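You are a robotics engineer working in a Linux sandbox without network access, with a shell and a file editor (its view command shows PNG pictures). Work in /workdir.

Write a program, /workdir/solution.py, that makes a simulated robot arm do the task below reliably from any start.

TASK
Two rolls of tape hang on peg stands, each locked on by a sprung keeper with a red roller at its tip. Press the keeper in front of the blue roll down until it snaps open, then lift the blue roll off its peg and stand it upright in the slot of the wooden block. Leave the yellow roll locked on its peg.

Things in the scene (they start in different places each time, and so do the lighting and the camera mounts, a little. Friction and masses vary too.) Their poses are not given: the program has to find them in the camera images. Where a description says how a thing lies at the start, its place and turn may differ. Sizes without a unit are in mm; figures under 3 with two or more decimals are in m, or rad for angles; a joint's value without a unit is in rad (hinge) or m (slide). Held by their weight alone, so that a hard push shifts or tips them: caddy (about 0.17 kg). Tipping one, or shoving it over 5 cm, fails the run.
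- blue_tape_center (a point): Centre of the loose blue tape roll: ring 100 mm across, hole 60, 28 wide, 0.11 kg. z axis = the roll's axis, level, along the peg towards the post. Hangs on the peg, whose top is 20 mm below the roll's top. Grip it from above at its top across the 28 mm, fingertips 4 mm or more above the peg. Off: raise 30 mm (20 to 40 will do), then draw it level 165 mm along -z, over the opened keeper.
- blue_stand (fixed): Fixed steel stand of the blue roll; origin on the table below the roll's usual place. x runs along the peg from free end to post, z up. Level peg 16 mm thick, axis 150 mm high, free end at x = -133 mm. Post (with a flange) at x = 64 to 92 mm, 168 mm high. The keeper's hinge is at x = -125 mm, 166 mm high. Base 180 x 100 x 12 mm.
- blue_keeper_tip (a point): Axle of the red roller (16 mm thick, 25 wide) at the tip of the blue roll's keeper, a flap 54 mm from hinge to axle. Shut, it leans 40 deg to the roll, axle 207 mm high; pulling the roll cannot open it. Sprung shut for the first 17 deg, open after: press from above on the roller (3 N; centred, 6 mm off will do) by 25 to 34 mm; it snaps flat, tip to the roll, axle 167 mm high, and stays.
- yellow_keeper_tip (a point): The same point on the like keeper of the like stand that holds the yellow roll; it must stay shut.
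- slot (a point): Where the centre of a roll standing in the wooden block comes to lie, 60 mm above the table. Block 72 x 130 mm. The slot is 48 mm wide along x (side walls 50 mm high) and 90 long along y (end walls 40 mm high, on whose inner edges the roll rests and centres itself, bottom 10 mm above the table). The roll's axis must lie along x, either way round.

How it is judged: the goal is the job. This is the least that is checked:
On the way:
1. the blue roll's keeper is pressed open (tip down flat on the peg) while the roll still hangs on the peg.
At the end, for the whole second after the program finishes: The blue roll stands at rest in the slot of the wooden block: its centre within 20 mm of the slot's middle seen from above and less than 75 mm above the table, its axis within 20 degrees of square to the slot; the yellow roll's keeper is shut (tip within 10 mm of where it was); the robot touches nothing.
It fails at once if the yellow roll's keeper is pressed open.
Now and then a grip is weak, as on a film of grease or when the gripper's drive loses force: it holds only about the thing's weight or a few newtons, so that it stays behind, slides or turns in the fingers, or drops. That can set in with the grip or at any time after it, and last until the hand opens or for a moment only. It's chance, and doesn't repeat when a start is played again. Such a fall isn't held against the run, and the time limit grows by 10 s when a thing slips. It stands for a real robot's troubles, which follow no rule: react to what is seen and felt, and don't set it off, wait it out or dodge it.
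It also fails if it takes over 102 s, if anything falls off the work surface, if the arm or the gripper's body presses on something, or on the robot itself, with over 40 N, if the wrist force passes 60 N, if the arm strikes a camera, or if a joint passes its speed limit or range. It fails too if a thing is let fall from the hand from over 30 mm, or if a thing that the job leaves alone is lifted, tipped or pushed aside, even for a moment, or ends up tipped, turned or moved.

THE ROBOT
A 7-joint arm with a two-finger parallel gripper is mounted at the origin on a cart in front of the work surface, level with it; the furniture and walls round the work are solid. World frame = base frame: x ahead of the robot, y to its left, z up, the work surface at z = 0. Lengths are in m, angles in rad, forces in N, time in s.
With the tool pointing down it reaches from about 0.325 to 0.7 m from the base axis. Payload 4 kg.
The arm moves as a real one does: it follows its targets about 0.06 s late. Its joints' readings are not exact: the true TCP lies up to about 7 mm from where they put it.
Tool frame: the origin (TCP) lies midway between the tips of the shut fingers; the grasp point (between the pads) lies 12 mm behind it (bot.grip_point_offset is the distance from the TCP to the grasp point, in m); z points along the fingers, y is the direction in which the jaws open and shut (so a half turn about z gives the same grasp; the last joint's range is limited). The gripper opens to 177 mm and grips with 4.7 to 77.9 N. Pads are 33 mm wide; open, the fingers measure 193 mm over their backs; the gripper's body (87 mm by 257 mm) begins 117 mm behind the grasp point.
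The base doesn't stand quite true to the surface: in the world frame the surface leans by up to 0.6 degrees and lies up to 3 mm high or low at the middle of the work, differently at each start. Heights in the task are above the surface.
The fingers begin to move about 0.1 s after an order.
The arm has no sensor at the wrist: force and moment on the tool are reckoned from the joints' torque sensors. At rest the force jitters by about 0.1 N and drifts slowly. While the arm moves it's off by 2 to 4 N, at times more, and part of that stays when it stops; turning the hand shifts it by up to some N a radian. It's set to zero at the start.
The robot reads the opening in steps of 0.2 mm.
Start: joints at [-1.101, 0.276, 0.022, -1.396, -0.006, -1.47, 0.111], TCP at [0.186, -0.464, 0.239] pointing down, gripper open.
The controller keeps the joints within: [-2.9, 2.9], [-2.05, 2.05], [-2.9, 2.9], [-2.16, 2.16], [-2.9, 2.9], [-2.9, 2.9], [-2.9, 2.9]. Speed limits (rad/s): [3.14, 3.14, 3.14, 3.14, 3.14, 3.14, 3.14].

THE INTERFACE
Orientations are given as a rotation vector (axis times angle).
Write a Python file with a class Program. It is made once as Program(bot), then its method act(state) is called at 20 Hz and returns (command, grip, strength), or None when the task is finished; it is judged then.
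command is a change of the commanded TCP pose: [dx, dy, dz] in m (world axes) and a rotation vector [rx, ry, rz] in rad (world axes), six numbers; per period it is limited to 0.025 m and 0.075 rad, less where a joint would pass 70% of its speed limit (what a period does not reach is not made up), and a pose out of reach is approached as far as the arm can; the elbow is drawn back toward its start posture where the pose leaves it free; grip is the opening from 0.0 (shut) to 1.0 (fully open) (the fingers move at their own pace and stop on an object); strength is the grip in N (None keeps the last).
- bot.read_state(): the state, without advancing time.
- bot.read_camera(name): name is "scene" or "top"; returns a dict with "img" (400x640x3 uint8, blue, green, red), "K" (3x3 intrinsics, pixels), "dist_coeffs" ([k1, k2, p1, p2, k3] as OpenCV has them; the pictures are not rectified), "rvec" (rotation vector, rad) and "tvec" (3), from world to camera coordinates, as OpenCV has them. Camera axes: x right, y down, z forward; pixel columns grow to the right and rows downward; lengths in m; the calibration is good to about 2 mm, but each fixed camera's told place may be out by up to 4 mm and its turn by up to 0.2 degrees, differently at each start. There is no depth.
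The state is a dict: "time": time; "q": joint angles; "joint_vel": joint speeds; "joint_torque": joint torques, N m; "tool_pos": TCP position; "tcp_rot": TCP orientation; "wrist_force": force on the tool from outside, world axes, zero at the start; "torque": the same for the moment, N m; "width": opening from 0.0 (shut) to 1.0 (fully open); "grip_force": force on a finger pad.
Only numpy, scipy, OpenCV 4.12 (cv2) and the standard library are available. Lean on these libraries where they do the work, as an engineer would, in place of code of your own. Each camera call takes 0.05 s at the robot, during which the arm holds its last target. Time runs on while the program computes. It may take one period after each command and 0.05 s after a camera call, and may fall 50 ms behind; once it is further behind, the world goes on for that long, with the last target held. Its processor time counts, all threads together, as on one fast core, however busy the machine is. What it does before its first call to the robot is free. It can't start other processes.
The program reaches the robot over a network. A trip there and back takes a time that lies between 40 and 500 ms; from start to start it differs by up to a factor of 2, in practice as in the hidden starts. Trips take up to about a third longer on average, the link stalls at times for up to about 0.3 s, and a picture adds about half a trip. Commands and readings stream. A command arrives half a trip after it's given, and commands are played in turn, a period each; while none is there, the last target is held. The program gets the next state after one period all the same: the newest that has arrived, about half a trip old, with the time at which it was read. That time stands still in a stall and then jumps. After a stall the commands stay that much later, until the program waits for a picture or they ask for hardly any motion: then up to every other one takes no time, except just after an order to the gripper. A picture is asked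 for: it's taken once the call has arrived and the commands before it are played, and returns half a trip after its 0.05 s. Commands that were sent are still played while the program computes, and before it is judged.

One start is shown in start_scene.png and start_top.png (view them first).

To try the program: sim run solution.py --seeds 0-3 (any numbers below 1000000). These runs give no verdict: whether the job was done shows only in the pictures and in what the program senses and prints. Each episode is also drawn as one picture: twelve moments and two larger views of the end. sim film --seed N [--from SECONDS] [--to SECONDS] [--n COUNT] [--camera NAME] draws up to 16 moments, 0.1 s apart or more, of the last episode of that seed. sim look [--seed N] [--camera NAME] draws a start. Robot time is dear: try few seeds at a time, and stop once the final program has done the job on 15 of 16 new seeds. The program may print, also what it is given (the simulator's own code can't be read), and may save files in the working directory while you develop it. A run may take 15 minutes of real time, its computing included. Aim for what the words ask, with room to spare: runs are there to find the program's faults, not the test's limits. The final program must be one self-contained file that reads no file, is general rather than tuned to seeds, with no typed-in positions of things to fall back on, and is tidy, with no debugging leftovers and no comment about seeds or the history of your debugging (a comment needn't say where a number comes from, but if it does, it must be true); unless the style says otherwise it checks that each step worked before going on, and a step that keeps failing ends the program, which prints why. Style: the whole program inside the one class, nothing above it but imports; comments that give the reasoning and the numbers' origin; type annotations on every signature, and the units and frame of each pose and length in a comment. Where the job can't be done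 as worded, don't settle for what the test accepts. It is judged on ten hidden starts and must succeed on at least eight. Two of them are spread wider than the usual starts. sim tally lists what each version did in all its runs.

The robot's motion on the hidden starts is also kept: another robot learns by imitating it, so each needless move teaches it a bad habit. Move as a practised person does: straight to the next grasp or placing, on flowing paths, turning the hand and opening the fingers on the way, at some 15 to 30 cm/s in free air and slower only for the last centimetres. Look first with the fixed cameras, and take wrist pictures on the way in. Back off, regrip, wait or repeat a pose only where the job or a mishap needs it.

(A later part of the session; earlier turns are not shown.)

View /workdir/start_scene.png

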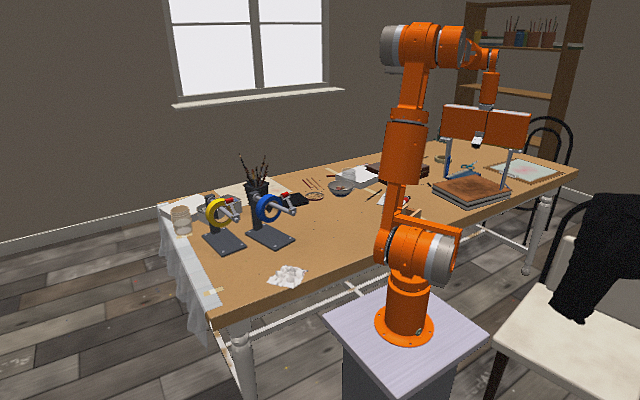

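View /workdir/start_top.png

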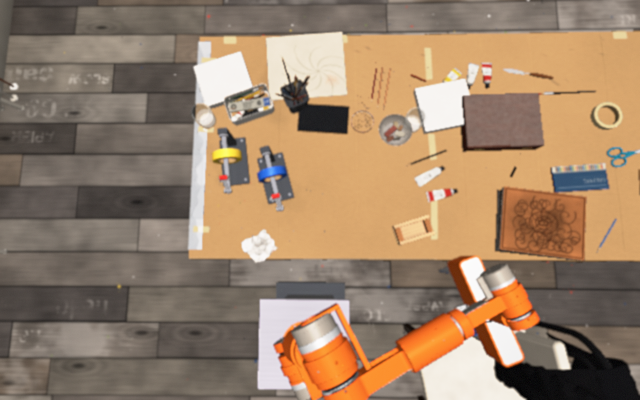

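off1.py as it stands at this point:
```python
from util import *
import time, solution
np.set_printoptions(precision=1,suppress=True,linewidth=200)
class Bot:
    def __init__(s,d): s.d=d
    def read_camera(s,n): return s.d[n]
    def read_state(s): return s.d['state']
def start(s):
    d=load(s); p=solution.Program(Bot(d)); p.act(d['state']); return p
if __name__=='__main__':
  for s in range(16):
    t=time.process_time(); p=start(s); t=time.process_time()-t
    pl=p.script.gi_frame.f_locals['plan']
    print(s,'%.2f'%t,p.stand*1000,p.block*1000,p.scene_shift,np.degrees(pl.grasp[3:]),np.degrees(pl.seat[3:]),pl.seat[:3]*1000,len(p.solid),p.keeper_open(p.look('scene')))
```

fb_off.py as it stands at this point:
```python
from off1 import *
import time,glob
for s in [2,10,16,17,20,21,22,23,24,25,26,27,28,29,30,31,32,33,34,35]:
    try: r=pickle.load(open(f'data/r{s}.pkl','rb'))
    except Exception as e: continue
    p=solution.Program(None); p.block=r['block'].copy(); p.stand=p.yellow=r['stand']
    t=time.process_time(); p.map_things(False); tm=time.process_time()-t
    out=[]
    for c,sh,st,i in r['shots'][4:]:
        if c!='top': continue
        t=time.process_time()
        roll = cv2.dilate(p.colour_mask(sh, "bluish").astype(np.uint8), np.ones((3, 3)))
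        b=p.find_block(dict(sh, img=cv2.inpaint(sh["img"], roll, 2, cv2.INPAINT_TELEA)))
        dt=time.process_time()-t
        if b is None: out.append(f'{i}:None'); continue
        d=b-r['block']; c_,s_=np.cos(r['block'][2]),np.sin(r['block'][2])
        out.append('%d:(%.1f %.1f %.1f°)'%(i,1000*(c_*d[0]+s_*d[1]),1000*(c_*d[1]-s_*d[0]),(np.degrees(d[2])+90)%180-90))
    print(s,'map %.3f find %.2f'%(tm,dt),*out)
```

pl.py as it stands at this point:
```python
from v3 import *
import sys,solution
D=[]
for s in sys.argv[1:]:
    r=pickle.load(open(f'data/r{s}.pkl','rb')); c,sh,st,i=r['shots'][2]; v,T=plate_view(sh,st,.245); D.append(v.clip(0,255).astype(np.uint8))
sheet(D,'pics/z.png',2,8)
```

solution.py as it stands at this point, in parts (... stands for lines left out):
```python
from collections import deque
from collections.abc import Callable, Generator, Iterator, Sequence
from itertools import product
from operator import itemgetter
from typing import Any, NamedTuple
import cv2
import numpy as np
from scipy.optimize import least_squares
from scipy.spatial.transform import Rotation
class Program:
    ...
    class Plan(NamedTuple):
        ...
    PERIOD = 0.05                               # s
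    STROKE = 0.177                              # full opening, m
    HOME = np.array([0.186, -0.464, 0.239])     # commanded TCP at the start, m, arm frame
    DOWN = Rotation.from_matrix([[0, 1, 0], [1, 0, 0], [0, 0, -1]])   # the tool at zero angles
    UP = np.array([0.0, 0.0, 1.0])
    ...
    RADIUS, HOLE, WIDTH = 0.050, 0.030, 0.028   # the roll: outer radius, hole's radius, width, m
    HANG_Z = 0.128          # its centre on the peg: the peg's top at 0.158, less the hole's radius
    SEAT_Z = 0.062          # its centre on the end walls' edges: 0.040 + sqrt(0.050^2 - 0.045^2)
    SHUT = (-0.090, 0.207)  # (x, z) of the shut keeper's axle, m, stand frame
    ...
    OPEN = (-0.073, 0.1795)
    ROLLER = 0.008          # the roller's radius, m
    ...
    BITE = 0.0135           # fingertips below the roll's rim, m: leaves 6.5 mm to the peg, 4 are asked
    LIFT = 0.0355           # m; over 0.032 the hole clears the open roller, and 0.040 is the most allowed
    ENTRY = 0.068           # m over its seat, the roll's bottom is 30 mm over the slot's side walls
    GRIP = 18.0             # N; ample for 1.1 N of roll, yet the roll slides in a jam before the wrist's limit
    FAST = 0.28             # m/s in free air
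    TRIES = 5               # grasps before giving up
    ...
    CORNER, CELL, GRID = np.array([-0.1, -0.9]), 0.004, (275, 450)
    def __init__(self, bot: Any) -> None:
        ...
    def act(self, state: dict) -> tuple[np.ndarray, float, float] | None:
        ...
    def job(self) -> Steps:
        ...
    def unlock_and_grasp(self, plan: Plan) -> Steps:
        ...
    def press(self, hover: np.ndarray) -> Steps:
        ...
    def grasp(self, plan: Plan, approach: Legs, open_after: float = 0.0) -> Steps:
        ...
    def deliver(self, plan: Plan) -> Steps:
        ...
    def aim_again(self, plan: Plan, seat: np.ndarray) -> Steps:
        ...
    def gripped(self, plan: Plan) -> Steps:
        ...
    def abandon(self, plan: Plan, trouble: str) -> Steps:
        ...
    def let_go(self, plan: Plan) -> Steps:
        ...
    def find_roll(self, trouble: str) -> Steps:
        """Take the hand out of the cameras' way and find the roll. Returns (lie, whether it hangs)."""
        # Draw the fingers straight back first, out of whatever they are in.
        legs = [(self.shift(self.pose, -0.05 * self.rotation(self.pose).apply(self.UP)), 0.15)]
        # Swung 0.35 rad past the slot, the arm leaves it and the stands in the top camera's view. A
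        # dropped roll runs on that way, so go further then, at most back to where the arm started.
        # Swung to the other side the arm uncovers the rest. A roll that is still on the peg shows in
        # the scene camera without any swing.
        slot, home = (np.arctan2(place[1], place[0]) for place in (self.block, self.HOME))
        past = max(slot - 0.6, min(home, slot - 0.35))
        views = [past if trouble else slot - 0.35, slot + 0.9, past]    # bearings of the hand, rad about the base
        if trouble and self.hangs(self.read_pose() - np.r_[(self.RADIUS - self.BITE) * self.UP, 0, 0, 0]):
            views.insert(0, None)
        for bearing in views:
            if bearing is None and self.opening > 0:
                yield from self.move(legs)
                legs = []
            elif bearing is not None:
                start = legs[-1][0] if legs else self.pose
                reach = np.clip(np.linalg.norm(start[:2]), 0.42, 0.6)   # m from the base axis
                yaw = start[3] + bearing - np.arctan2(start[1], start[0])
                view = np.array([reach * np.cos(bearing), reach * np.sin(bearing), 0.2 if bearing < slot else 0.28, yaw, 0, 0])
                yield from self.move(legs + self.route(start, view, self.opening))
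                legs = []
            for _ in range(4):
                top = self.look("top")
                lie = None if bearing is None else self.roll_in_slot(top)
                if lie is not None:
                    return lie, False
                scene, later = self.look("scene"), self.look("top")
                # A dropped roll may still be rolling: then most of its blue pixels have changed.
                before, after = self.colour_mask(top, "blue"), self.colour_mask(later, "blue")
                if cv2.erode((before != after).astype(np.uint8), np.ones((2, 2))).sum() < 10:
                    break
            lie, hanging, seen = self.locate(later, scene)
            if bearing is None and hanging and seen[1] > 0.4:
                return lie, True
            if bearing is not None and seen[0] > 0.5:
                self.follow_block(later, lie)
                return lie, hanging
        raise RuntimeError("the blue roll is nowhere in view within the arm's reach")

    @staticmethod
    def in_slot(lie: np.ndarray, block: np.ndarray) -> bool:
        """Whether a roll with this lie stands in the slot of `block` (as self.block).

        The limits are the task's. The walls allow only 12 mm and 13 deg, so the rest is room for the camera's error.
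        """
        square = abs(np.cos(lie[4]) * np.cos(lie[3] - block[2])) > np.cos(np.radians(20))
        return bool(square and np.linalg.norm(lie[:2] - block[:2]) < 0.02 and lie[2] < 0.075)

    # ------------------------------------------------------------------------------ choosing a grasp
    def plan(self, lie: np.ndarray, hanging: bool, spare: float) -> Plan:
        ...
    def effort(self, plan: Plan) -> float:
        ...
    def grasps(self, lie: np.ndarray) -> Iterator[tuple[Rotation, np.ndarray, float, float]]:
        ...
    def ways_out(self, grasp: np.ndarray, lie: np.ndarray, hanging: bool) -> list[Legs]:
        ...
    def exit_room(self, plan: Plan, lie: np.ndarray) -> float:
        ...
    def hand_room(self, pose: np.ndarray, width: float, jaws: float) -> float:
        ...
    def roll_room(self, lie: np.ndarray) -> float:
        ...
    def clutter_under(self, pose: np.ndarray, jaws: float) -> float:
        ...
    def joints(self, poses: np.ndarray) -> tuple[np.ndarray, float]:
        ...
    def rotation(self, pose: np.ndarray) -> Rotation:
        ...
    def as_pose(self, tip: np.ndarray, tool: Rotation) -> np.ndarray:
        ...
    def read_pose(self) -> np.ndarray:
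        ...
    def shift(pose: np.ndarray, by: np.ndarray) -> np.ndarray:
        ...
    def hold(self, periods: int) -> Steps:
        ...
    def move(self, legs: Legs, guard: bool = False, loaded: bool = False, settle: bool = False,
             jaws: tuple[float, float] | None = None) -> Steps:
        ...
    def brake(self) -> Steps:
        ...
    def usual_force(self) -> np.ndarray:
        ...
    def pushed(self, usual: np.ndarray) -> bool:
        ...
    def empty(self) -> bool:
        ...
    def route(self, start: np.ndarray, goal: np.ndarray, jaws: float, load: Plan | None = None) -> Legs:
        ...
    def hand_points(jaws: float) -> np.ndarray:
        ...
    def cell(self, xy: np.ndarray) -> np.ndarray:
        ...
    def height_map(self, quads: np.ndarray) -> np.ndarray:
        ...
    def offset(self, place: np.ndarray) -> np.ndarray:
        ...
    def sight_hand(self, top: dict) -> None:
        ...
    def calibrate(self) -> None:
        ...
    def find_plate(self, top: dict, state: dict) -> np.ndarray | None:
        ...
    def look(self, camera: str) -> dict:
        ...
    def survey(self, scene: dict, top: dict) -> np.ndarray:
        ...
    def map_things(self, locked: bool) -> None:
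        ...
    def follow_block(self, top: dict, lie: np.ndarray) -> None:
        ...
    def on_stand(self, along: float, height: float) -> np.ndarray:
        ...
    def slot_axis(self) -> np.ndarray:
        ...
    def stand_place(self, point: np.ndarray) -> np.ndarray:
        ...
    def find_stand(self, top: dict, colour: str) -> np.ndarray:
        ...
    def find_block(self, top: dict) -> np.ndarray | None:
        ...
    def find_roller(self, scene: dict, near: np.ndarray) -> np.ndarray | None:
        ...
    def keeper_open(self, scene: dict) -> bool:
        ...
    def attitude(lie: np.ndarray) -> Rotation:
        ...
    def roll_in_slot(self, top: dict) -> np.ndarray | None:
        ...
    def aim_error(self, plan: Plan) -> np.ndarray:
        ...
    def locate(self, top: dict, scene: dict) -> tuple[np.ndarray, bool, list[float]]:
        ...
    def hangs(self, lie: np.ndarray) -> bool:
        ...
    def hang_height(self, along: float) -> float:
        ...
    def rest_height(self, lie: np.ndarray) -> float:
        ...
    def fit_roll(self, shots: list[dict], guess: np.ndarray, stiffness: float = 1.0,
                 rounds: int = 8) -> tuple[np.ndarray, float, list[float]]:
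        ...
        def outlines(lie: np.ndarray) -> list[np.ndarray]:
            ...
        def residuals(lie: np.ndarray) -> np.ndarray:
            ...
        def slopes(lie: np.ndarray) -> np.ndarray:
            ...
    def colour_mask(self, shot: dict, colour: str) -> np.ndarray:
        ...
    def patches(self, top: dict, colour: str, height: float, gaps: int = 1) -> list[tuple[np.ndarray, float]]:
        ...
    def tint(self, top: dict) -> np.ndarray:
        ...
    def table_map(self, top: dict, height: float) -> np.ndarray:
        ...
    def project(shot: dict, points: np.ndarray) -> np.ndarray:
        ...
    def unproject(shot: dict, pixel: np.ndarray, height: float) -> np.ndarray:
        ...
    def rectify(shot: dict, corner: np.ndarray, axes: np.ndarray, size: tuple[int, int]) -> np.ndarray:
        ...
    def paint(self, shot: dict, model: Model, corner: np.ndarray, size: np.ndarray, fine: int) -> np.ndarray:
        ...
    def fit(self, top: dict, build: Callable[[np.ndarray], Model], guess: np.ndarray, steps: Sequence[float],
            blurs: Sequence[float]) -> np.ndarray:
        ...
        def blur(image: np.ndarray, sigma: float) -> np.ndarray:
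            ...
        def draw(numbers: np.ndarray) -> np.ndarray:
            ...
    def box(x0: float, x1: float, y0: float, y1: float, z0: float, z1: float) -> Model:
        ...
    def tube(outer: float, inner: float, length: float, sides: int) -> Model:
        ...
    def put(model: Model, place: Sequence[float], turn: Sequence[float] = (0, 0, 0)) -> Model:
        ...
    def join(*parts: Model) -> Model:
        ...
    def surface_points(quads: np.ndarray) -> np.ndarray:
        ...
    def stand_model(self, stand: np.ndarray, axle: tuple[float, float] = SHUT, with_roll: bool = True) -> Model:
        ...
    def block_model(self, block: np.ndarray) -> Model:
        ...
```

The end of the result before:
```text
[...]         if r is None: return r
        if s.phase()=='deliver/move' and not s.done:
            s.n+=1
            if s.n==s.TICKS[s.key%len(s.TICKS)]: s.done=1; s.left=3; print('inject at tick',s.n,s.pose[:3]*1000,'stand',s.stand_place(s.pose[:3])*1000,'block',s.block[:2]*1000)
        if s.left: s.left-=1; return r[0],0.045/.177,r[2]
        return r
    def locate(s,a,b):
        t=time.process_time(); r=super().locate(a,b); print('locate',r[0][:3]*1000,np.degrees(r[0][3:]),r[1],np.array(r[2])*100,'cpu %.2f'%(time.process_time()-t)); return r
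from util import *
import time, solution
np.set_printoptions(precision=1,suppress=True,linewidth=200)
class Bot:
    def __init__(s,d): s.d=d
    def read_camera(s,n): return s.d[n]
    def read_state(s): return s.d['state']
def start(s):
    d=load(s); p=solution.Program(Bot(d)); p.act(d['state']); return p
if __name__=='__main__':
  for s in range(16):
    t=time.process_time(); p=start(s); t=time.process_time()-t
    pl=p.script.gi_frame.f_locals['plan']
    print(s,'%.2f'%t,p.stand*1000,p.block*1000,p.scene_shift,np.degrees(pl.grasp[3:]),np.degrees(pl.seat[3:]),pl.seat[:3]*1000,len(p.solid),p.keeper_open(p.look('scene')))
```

```bash
cd /workdir && export OMP_NUM_THREADS=1 OPENBLAS_NUM_THREADS=1; cat > fb_off.py <<'E'
from off1 import *
for s in [16,20,21,22,23,24,25,26,28,29,31,32,33,34,35]:
    r=pickle.load(open(f'data/r{s}.pkl','rb')); S=r['shots']
    p=solution.Program(None); p.state=S[1][2]; p.survey(S[0][1],S[1][1]); p.map_things(False); b0=p.block.copy()
    for k in range(4,len(S)-1):
        if S[k][0]=='scene' and S[k+1][0]=='top':
            p.block=b0.copy(); p.map_things(False)
            for sh in (S[k][1],S[k+1][1]): sh.pop('blue',None)
            q=p.roll_in_slot(S[k+1][1])
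            lie,h,seen=p.locate(S[k+1][1],S[k][1]); p.follow_block(S[k+1][1],lie)
            print(s,S[k][3],'quick',q is not None,'lie',lie[:3]*1000,np.degrees(lie[3:]),h,np.round(seen,2),'block moved',(p.block-b0)[:2]*1000,'in slot',p.in_slot(lie,p.block))
E
python3 fb_off.py
```

```text
16 129 quick False lie [549.5 -70.5 128. ] [-0.5  0. ] True [0.  0.7] block moved [-0.1 -0. ] in slot False
20 229 quick True lie [ 352.5 -352.5   59. ] [-0.7  1.9] False [0.7 0.3] block moved [0. 0.] in slot True
20 283 quick True lie [ 350.8 -354.8   61.7] [2.6 1.1] False [0.7 0.1] block moved [-0.5 -3. ] in slot True
20 337 quick True lie [ 352.4 -350.3   59.4] [179.  -2.] False [0.7 0.3] block moved [0. 0.] in slot True
21 213 quick False lie [473.1 134.3  16.1] [-26.3  88.9] False [0.9 0.8] block moved [-0.  0.] in slot False
22 207 quick False lie [506.9  51.8 143.1] [13.4  0. ] True [0.8 0.8] block moved [0. 0.] in slot False
23 228 quick False lie [ 375.4 -278.    50.9] [163.8  -5.5] False [0.7 0.1] block moved [-0.1 -0. ] in slot False
25 232 quick False lie [ 407.6 -254.2   51.8] [-175.6   -3. ] False [0.8 0.7] block moved [0.1 0.7] in slot False
26 240 quick False lie [ 386.7 -255.3   52.1] [-1.9  3.8] False [0.9 0.5] block moved [ 0. -0.] in slot False
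28 231 quick False lie [ 306.7 -217.6   48.9] [155.8  -4.5] False [0.8 0.2] block moved [ 0. -0.] in slot False
28 231 quick False lie [ 306.4 -219.1   49.2] [-23.    3.6] False [0.9 0.2] block moved [0. 0.] in slot False
29 245 quick False lie [ 382.1 -199.3   50.4] [-175.7   -1.9] False [0.8 0.8] block moved [0.2 0. ] in slot False
31 308 quick False lie [ 489.7 -221.8   64.5] [22.   9.5] False [0.8 0.7] block moved [-27.4  -6.8] in slot True
31 451 quick False lie [ 493.6 -224.8   60.3] [19.2  9.9] False [0.8 0.7] block moved [-26.   -8.9] in slot True
32 208 quick False lie [500.2 106.3  23.8] [169.   82.4] False [0.6 0.8] block moved [ 0. -0.] in slot False
33 213 quick False lie [443.5 -96.3 142.9] [1.1 0. ] True [0.8 0.8] block moved [0. 0.] in slot False
34 152 quick False lie [636.1 222.1 128. ] [5. 0.] True [0.6 0.7] block moved [-0.  0.] in slot False
34 226 quick False lie [644.  222.8 128. ] [5. 0.] True [0.6 0.7] block moved [-0. -0.] in slot False
35 194 quick False lie [364.8 -51.5  15.2] [-45.3  89.3] False [0.8 0.8] block moved [-0.   0.1] in slot False
```

```bash
cd /workdir && export OMP_NUM_THREADS=1 OPENBLAS_NUM_THREADS=1; python3 - <<'E'
s=open('solution.py').read()
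def rep(a,b):
    global s
    assert s.count(a)==1,(s.count(a),a)
    s=s.replace(a,b)
rep("The limits are the task's. The walls allow only 12 mm and 13 deg, so the rest is room for the camera's error.",
    "The limits are the task's. An upright roll has only 10 mm and 13 deg of play between the walls;\n        the rest is room for the camera's error.")
rep('''                view = np.array([reach * np.cos(bearing), reach * np.sin(bearing), 0.2 if bearing < slot else 0.28, yaw, 0, 0])
''','''                height = 0.2 if bearing < slot else 0.28                # m; higher on the stands' side
                view = np.array([reach * np.cos(bearing), reach * np.sin(bearing), height, yaw, 0, 0])
''')
open('solution.py','w').write(s)
import ast
t=ast.parse(s)
print([type(n).__name__ for n in t.body])
for n in ast.walk(t):
    if isinstance(n,ast.Lambda): print('lambda',n.lineno)
    if isinstance(n,ast.FunctionDef):
        if n.returns is None or any(a.annotation is None and a.arg!='self' for a in n.args.args): print('unannot',n.name)
        used={x.id for x in ast.walk(n) if isinstance(x,ast.Name)}
        for a in n.args.args:
            if a.arg not in used: print('unused arg',n.name,a.arg)
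        st={x.id for x in ast.walk(n) if isinstance(x,ast.Name) and isinstance(x.ctx,ast.Store)}
        ld={x.id for x in ast.walk(n) if isinstance(x,ast.Name) and isinstance(x.ctx,ast.Load)}
        if st-ld-{'_'}: print('unused var',n.name,st-ld)
        if s.count('.'+n.name)==0: print('uncalled',n.name)
print(max(map(len,s.splitlines())),sum(len(l)>125 for l in s.splitlines()),len(s.splitlines()))
E
grep -n -i "seed\|debug\|open(" solution.py; sim run solution.py --seeds 200-203
```

```text
['ImportFrom', 'ImportFrom', 'ImportFrom', 'ImportFrom', 'ImportFrom', 'Import', 'Import', 'ImportFrom', 'ImportFrom', 'ClassDef']
uncalled __init__
uncalled act
uncalled outlines
uncalled residuals
uncalled slopes
uncalled blur
uncalled draw
137 16 1107
153:            if felt or self.keeper_open(self.look("scene")):
158:                if self.keeper_open(self.look("scene")):
806:    def keeper_open(self, scene: dict) -> bool:
seed 200: ran (18.19 s, 0.65 s of it while the program computed)
  peaks (forces smoothed over 0.04 s; joint_speed as a share of its limit): {'wrist_N': 15.93, 'joint_speed': 0.36}
  printed:
    The blue roll stands in the slot.
seed 201: ran (19.07 s, 0.72 s of it while the program computed)
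  peaks (forces smoothed over 0.04 s; joint_speed as a share of its limit): {'wrist_N': 19.61, 'joint_speed': 0.39}
  printed:
    The blue roll stands in the slot.
seed 202: ran (18.12 s, 0.66 s of it while the program computed)
  peaks (forces smoothed over 0.04 s; joint_speed as a share of its limit): {'wrist_N': 19.89, 'joint_speed': 0.25}
  printed:
    The blue roll stands in the slot.
seed 203: ran (19.31 s, 0.68 s of it while the program computed)
  peaks (forces smoothed over 0.04 s; joint_speed as a share of its limit): {'wrist_N': 15.28, 'joint_speed': 0.37}
  printed:
    The blue roll stands in the slot.
seed 200 drawn, picture: /workdir/pics/film_52_200.png
seed 201 drawn, picture: /workdir/pics/film_52_201.png
seed 202 drawn, picture: /workdir/pics/film_52_202.png
seed 203 drawn, picture: /workdir/pics/film_52_203.png
4 run
```

View /workdir/pics/film_52_200.png

```bash
cd /workdir && cat > ends.py <<'E'
import sys,glob,cv2,numpy as np,os
D=[]
for s in sys.argv[1:]:
    f=max(glob.glob(f'pics/film_*_{s}.png'),key=os.path.getmtime); im=cv2.imread(f)
    t=np.hstack([im[675+30:675+330,100:600],im[675+110:675+410,650:1000]]); t=t.copy()
    cv2.putText(t,s,(5,20),0,.7,(0,255,255),2); D.append(t)
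while len(D)%2: D.append(D[0]*0)
cv2.imwrite('pics/z.png',np.vstack([np.hstack(D[i:i+2]) for i in range(0,len(D),2)]))
E
python3 ends.py 200 201 202 203
```

View /workdir/pics/z.png

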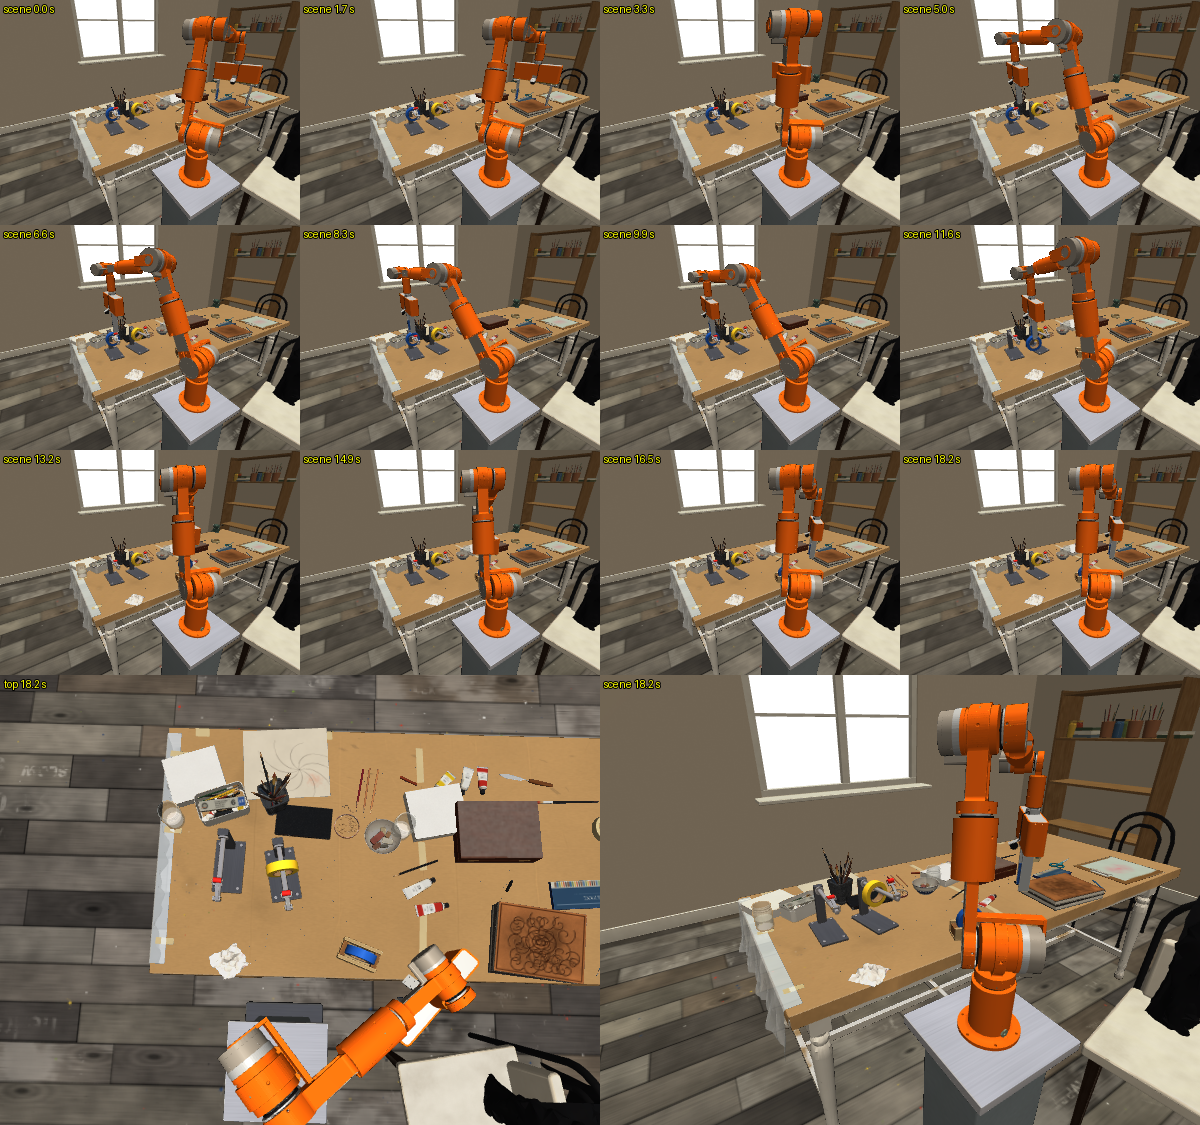

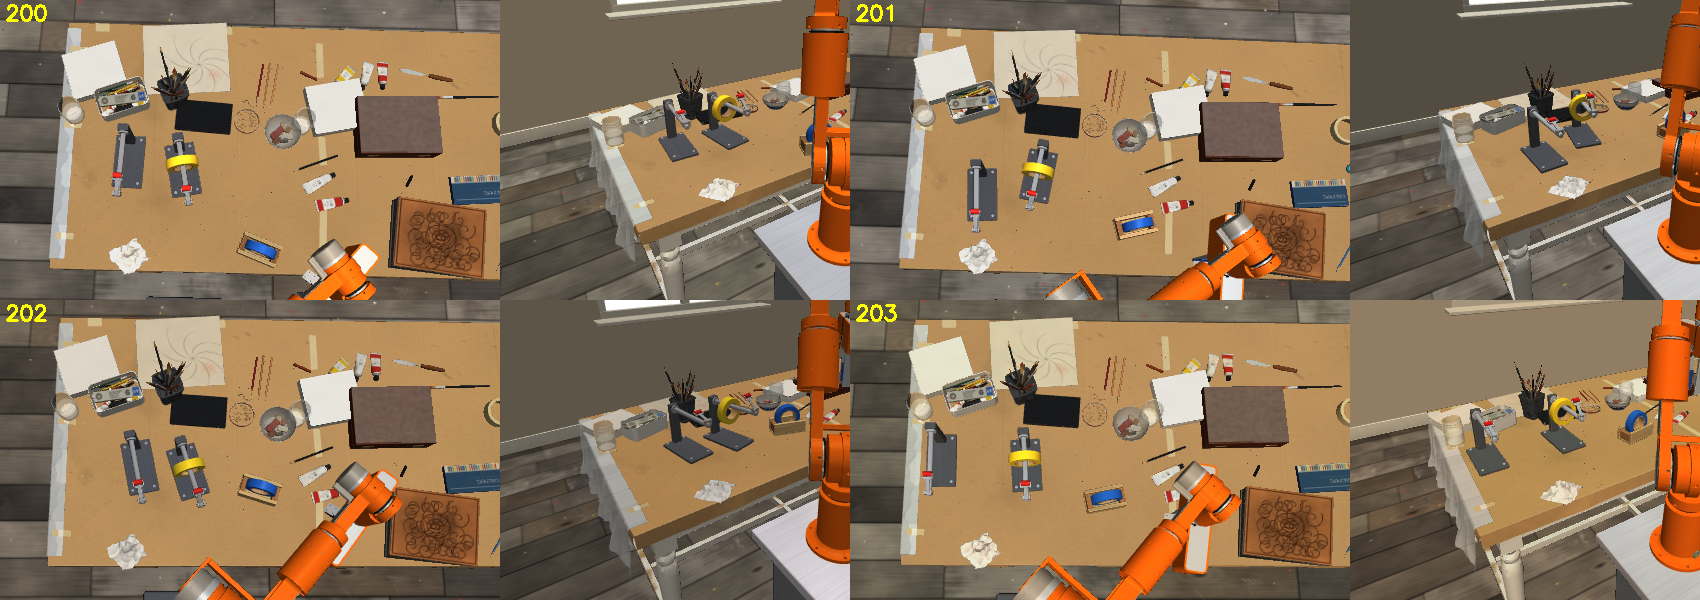

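```bash
cd /workdir && sim run solution.py --seeds 204-209 && python3 ends.py 204 205 206 207 208 209
```

View /workdir/pics/z.png

```text
seed 204: ran (18.3 s, 0.72 s of it while the program computed)
  peaks (forces smoothed over 0.04 s; joint_speed as a share of its limit): {'wrist_N': 18.03, 'joint_speed': 0.33}
  printed:
    The blue roll stands in the slot.
seed 205: ran (18.04 s, 0.72 s of it while the program computed)
  peaks (forces smoothed over 0.04 s; joint_speed as a share of its limit): {'wrist_N': 20.55, 'joint_speed': 0.29}
  printed:
    The blue roll stands in the slot.
seed 206: ran (18.99 s, 0.67 s of it while the program computed)
  peaks (forces smoothed over 0.04 s; joint_speed as a share of its limit): {'wrist_N': 17.44, 'joint_speed': 0.29}
  printed:
    The blue roll stands in the slot.
seed 207: ran (20.29 s, 0.69 s of it while the program computed)
  peaks (forces smoothed over 0.04 s; joint_speed as a share of its limit): {'wrist_N': 16.15, 'joint_speed': 0.32}
  printed:
    The blue roll stands in the slot.
seed 208: ran (18.01 s, 0.57 s of it while the program computed)
  peaks (forces smoothed over 0.04 s; joint_speed as a share of its limit): {'wrist_N': 19.94, 'joint_speed': 0.28}
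  printed:
    The blue roll stands in the slot.
seed 209: ran (18.78 s, 0.56 s of it while the program computed)
  peaks (forces smoothed over 0.04 s; joint_speed as a share of its limit): {'wrist_N': 18.19, 'joint_speed': 0.35}
  printed:
    The blue roll stands in the slot.
seed 204 drawn, picture: /workdir/pics/film_58_204.png
seed 205 drawn, picture: /workdir/pics/film_58_205.png
seed 206 drawn, picture: /workdir/pics/film_58_206.png
seed 207 drawn, picture: /workdir/pics/film_58_207.png
seed 208 drawn, picture: /workdir/pics/film_58_208.png
seed 209 drawn, picture: /workdir/pics/film_58_209.png
6 run
```

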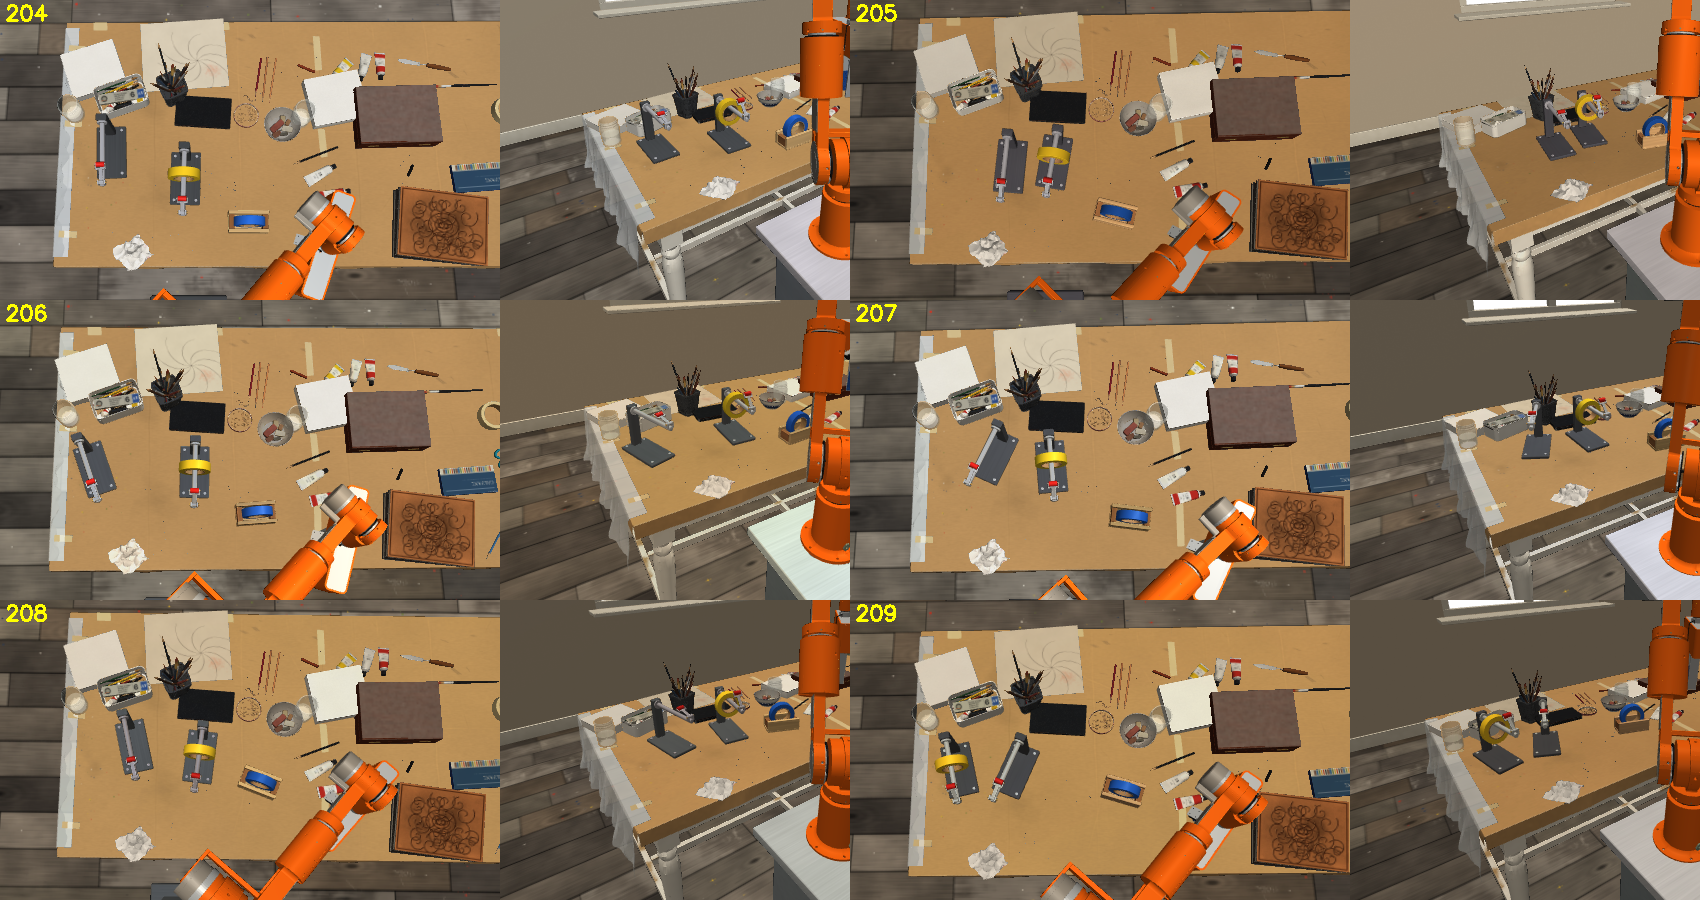

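```bash
cd /workdir && sim run solution.py --seeds 210-215 && python3 ends.py 210 211 212 213 214 215; sim tally | tail -4
```

View /workdir/pics/z.png

```text
seed 210: ran (16.65 s, 0.69 s of it while the program computed)
  peaks (forces smoothed over 0.04 s; joint_speed as a share of its limit): {'wrist_N': 17.06, 'joint_speed': 0.21}
  printed:
    The blue roll stands in the slot.
seed 211: ran (17.05 s, 0.58 s of it while the program computed)
  peaks (forces smoothed over 0.04 s; joint_speed as a share of its limit): {'wrist_N': 19.22, 'joint_speed': 0.27}
  printed:
    The blue roll stands in the slot.
seed 212: ran (17.57 s, 0.64 s of it while the program computed)
  peaks (forces smoothed over 0.04 s; joint_speed as a share of its limit): {'wrist_N': 22.11, 'joint_speed': 0.32}
  printed:
    The blue roll stands in the slot.
seed 213: ran (17.09 s, 0.56 s of it while the program computed)
  peaks (forces smoothed over 0.04 s; joint_speed as a share of its limit): {'wrist_N': 19.87, 'joint_speed': 0.31}
  printed:
    The blue roll stands in the slot.
seed 214: ran (17.57 s, 0.59 s of it while the program computed)
  peaks (forces smoothed over 0.04 s; joint_speed as a share of its limit): {'wrist_N': 22.13, 'joint_speed': 0.32}
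  printed:
    The blue roll stands in the slot.
seed 215: ran (24.39 s, 1.03 s of it while the program computed)
  peaks (forces smoothed over 0.04 s; joint_speed as a share of its limit): {'wrist_N': 17.32, 'joint_speed': 0.28}
  printed:
    The grip is weak; gripping again.
    The roll slipped out of the fingers; looking for it.
    The blue roll stands in the slot.
seed 210 drawn, picture: /workdir/pics/film_64_210.png
seed 211 drawn, picture: /workdir/pics/film_64_211.png
seed 212 drawn, picture: /workdir/pics/film_64_212.png
seed 213 drawn, picture: /workdir/pics/film_64_213.png
seed 214 drawn, picture: /workdir/pics/film_64_214.png
seed 215 drawn, picture: /workdir/pics/film_64_215.png
6 run
version 14, fa.py: 1 runs, on seeds 30; peak wrist force 33 N, highest fall 533 mm, largest shift of a thing to be left alone 0 mm
version 15, fb.py: 2 runs, on seeds 31; peak wrist force 54 N, highest fall 120 mm, largest shift of a thing to be left alone 0 mm
version 16, fc.py: 1 runs, on seeds 30; peak wrist force 36 N, highest fall 2 mm, largest shift of a thing to be left alone 0 mm
version 17, solution.py as it stands: 16 runs, on seeds 200-215; peak wrist force 22 N, highest fall 2 mm, largest shift of a thing to be left alone 0 mm
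```

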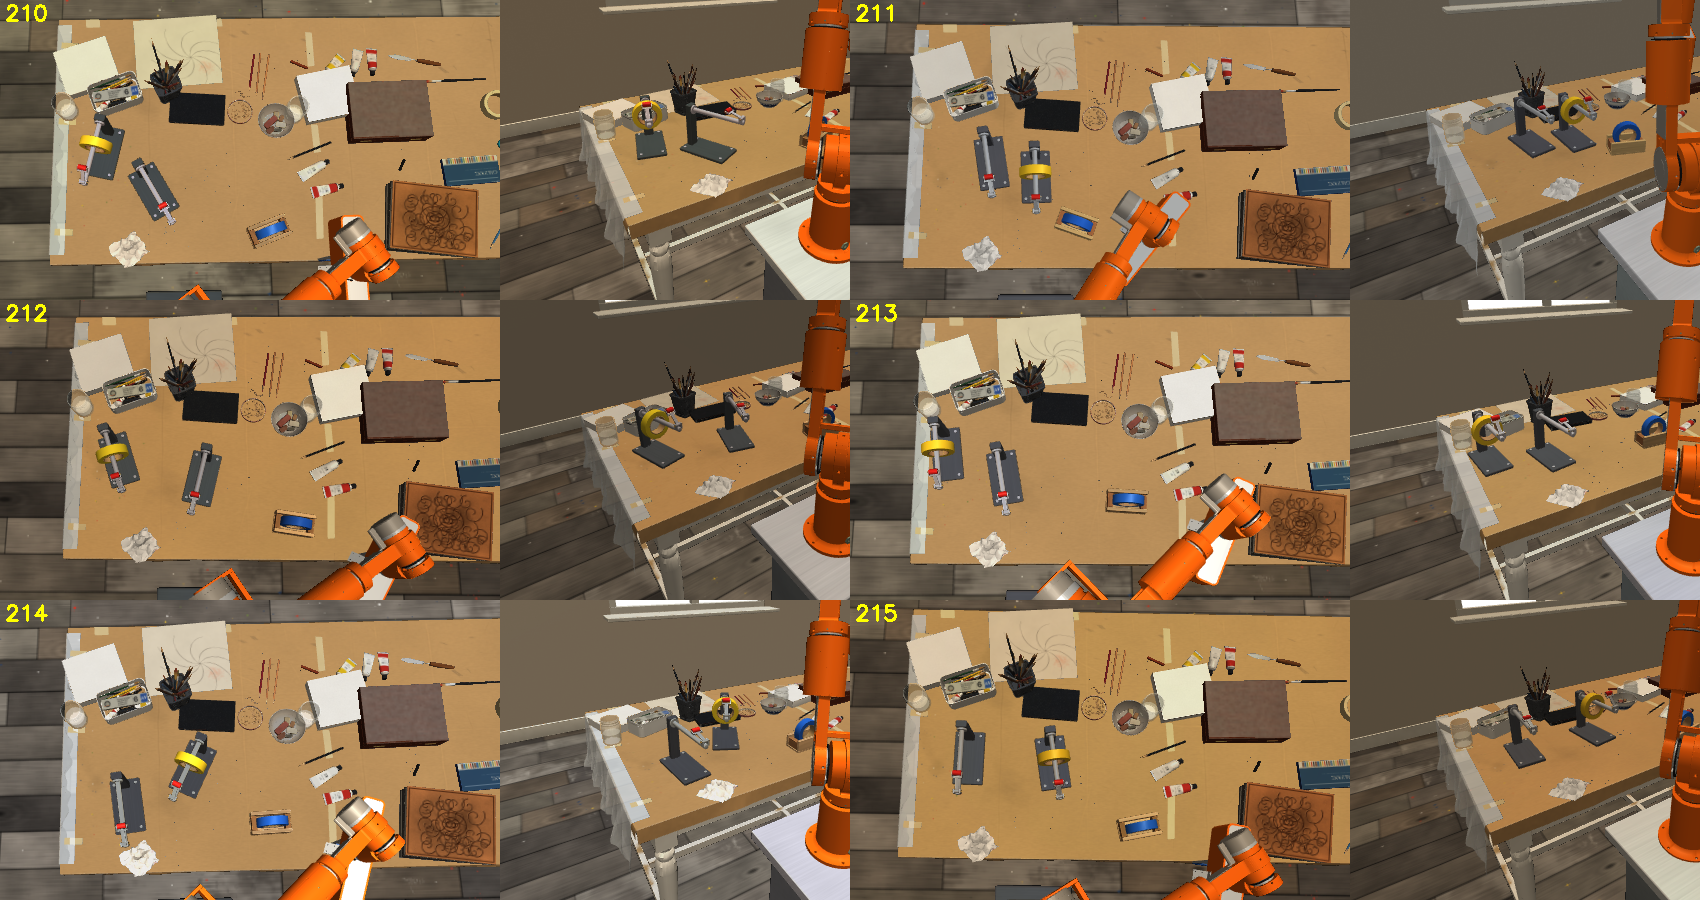

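```bash
cd /workdir && sim film --seed 215 --from 8.5 --to 16 --n 16 --camera scene
```

```text
picture: /workdir/pics/part_3_215.png
```

View /workdir/pics/part_3_215.png

View /workdir/pics/film_64_215.png

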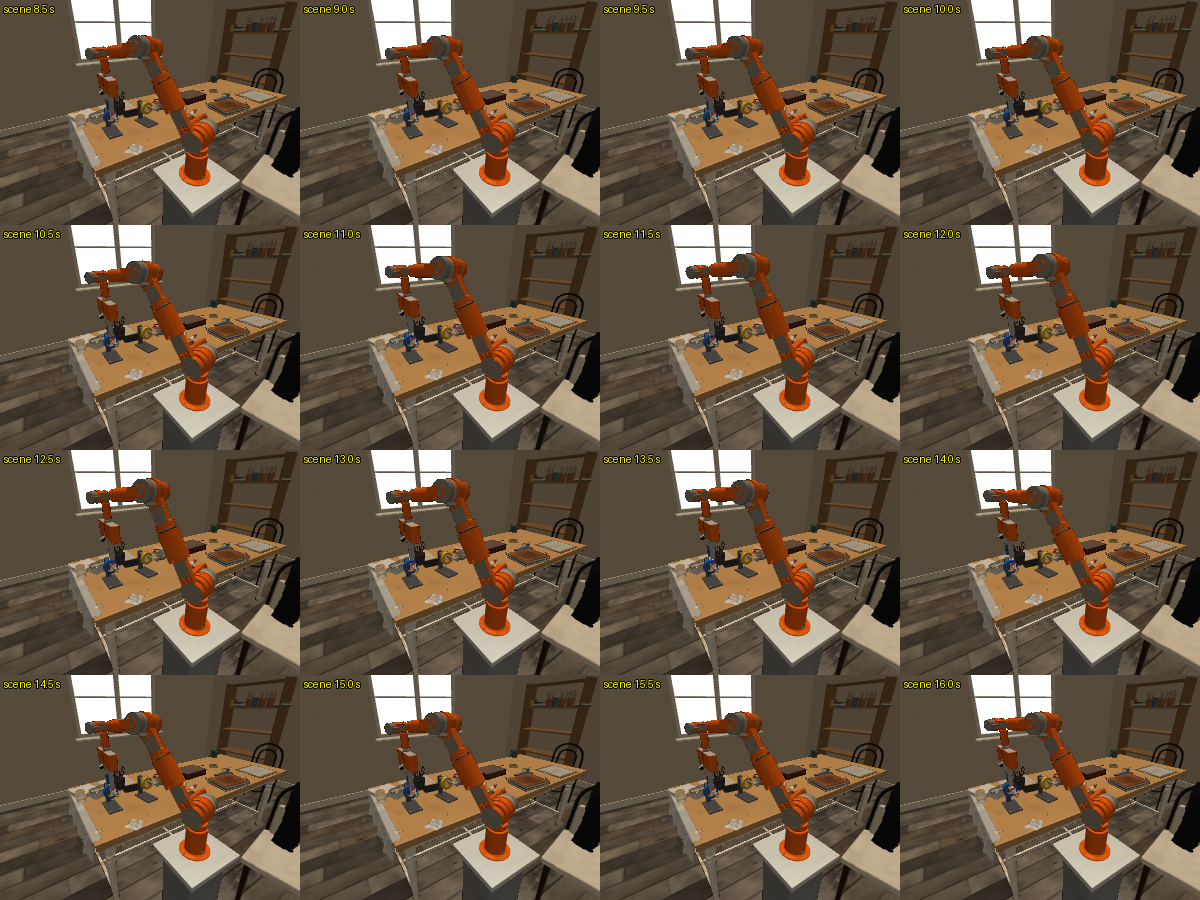

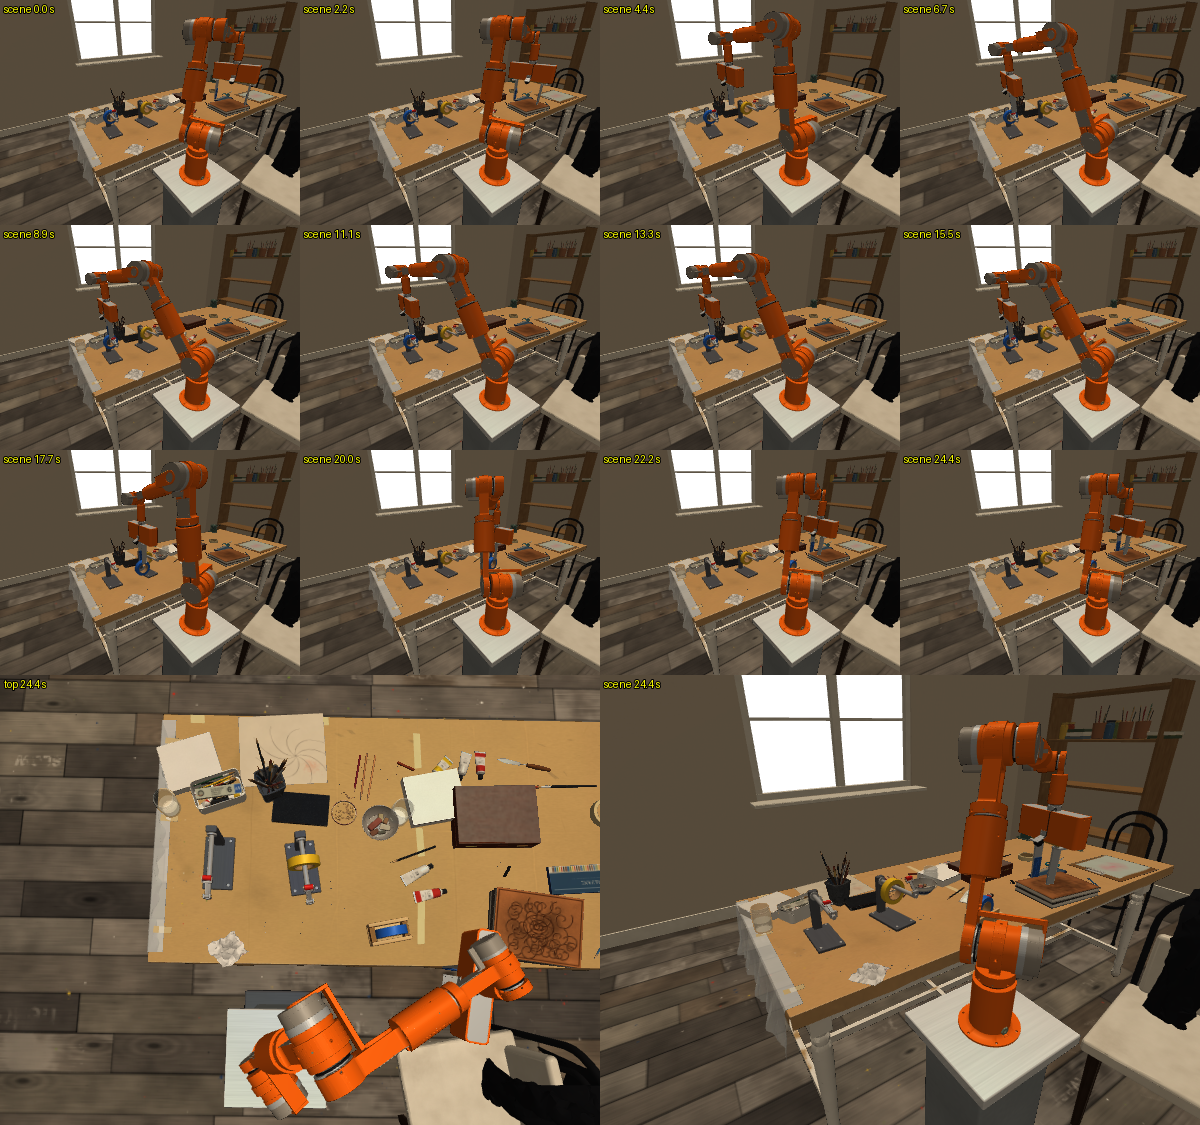

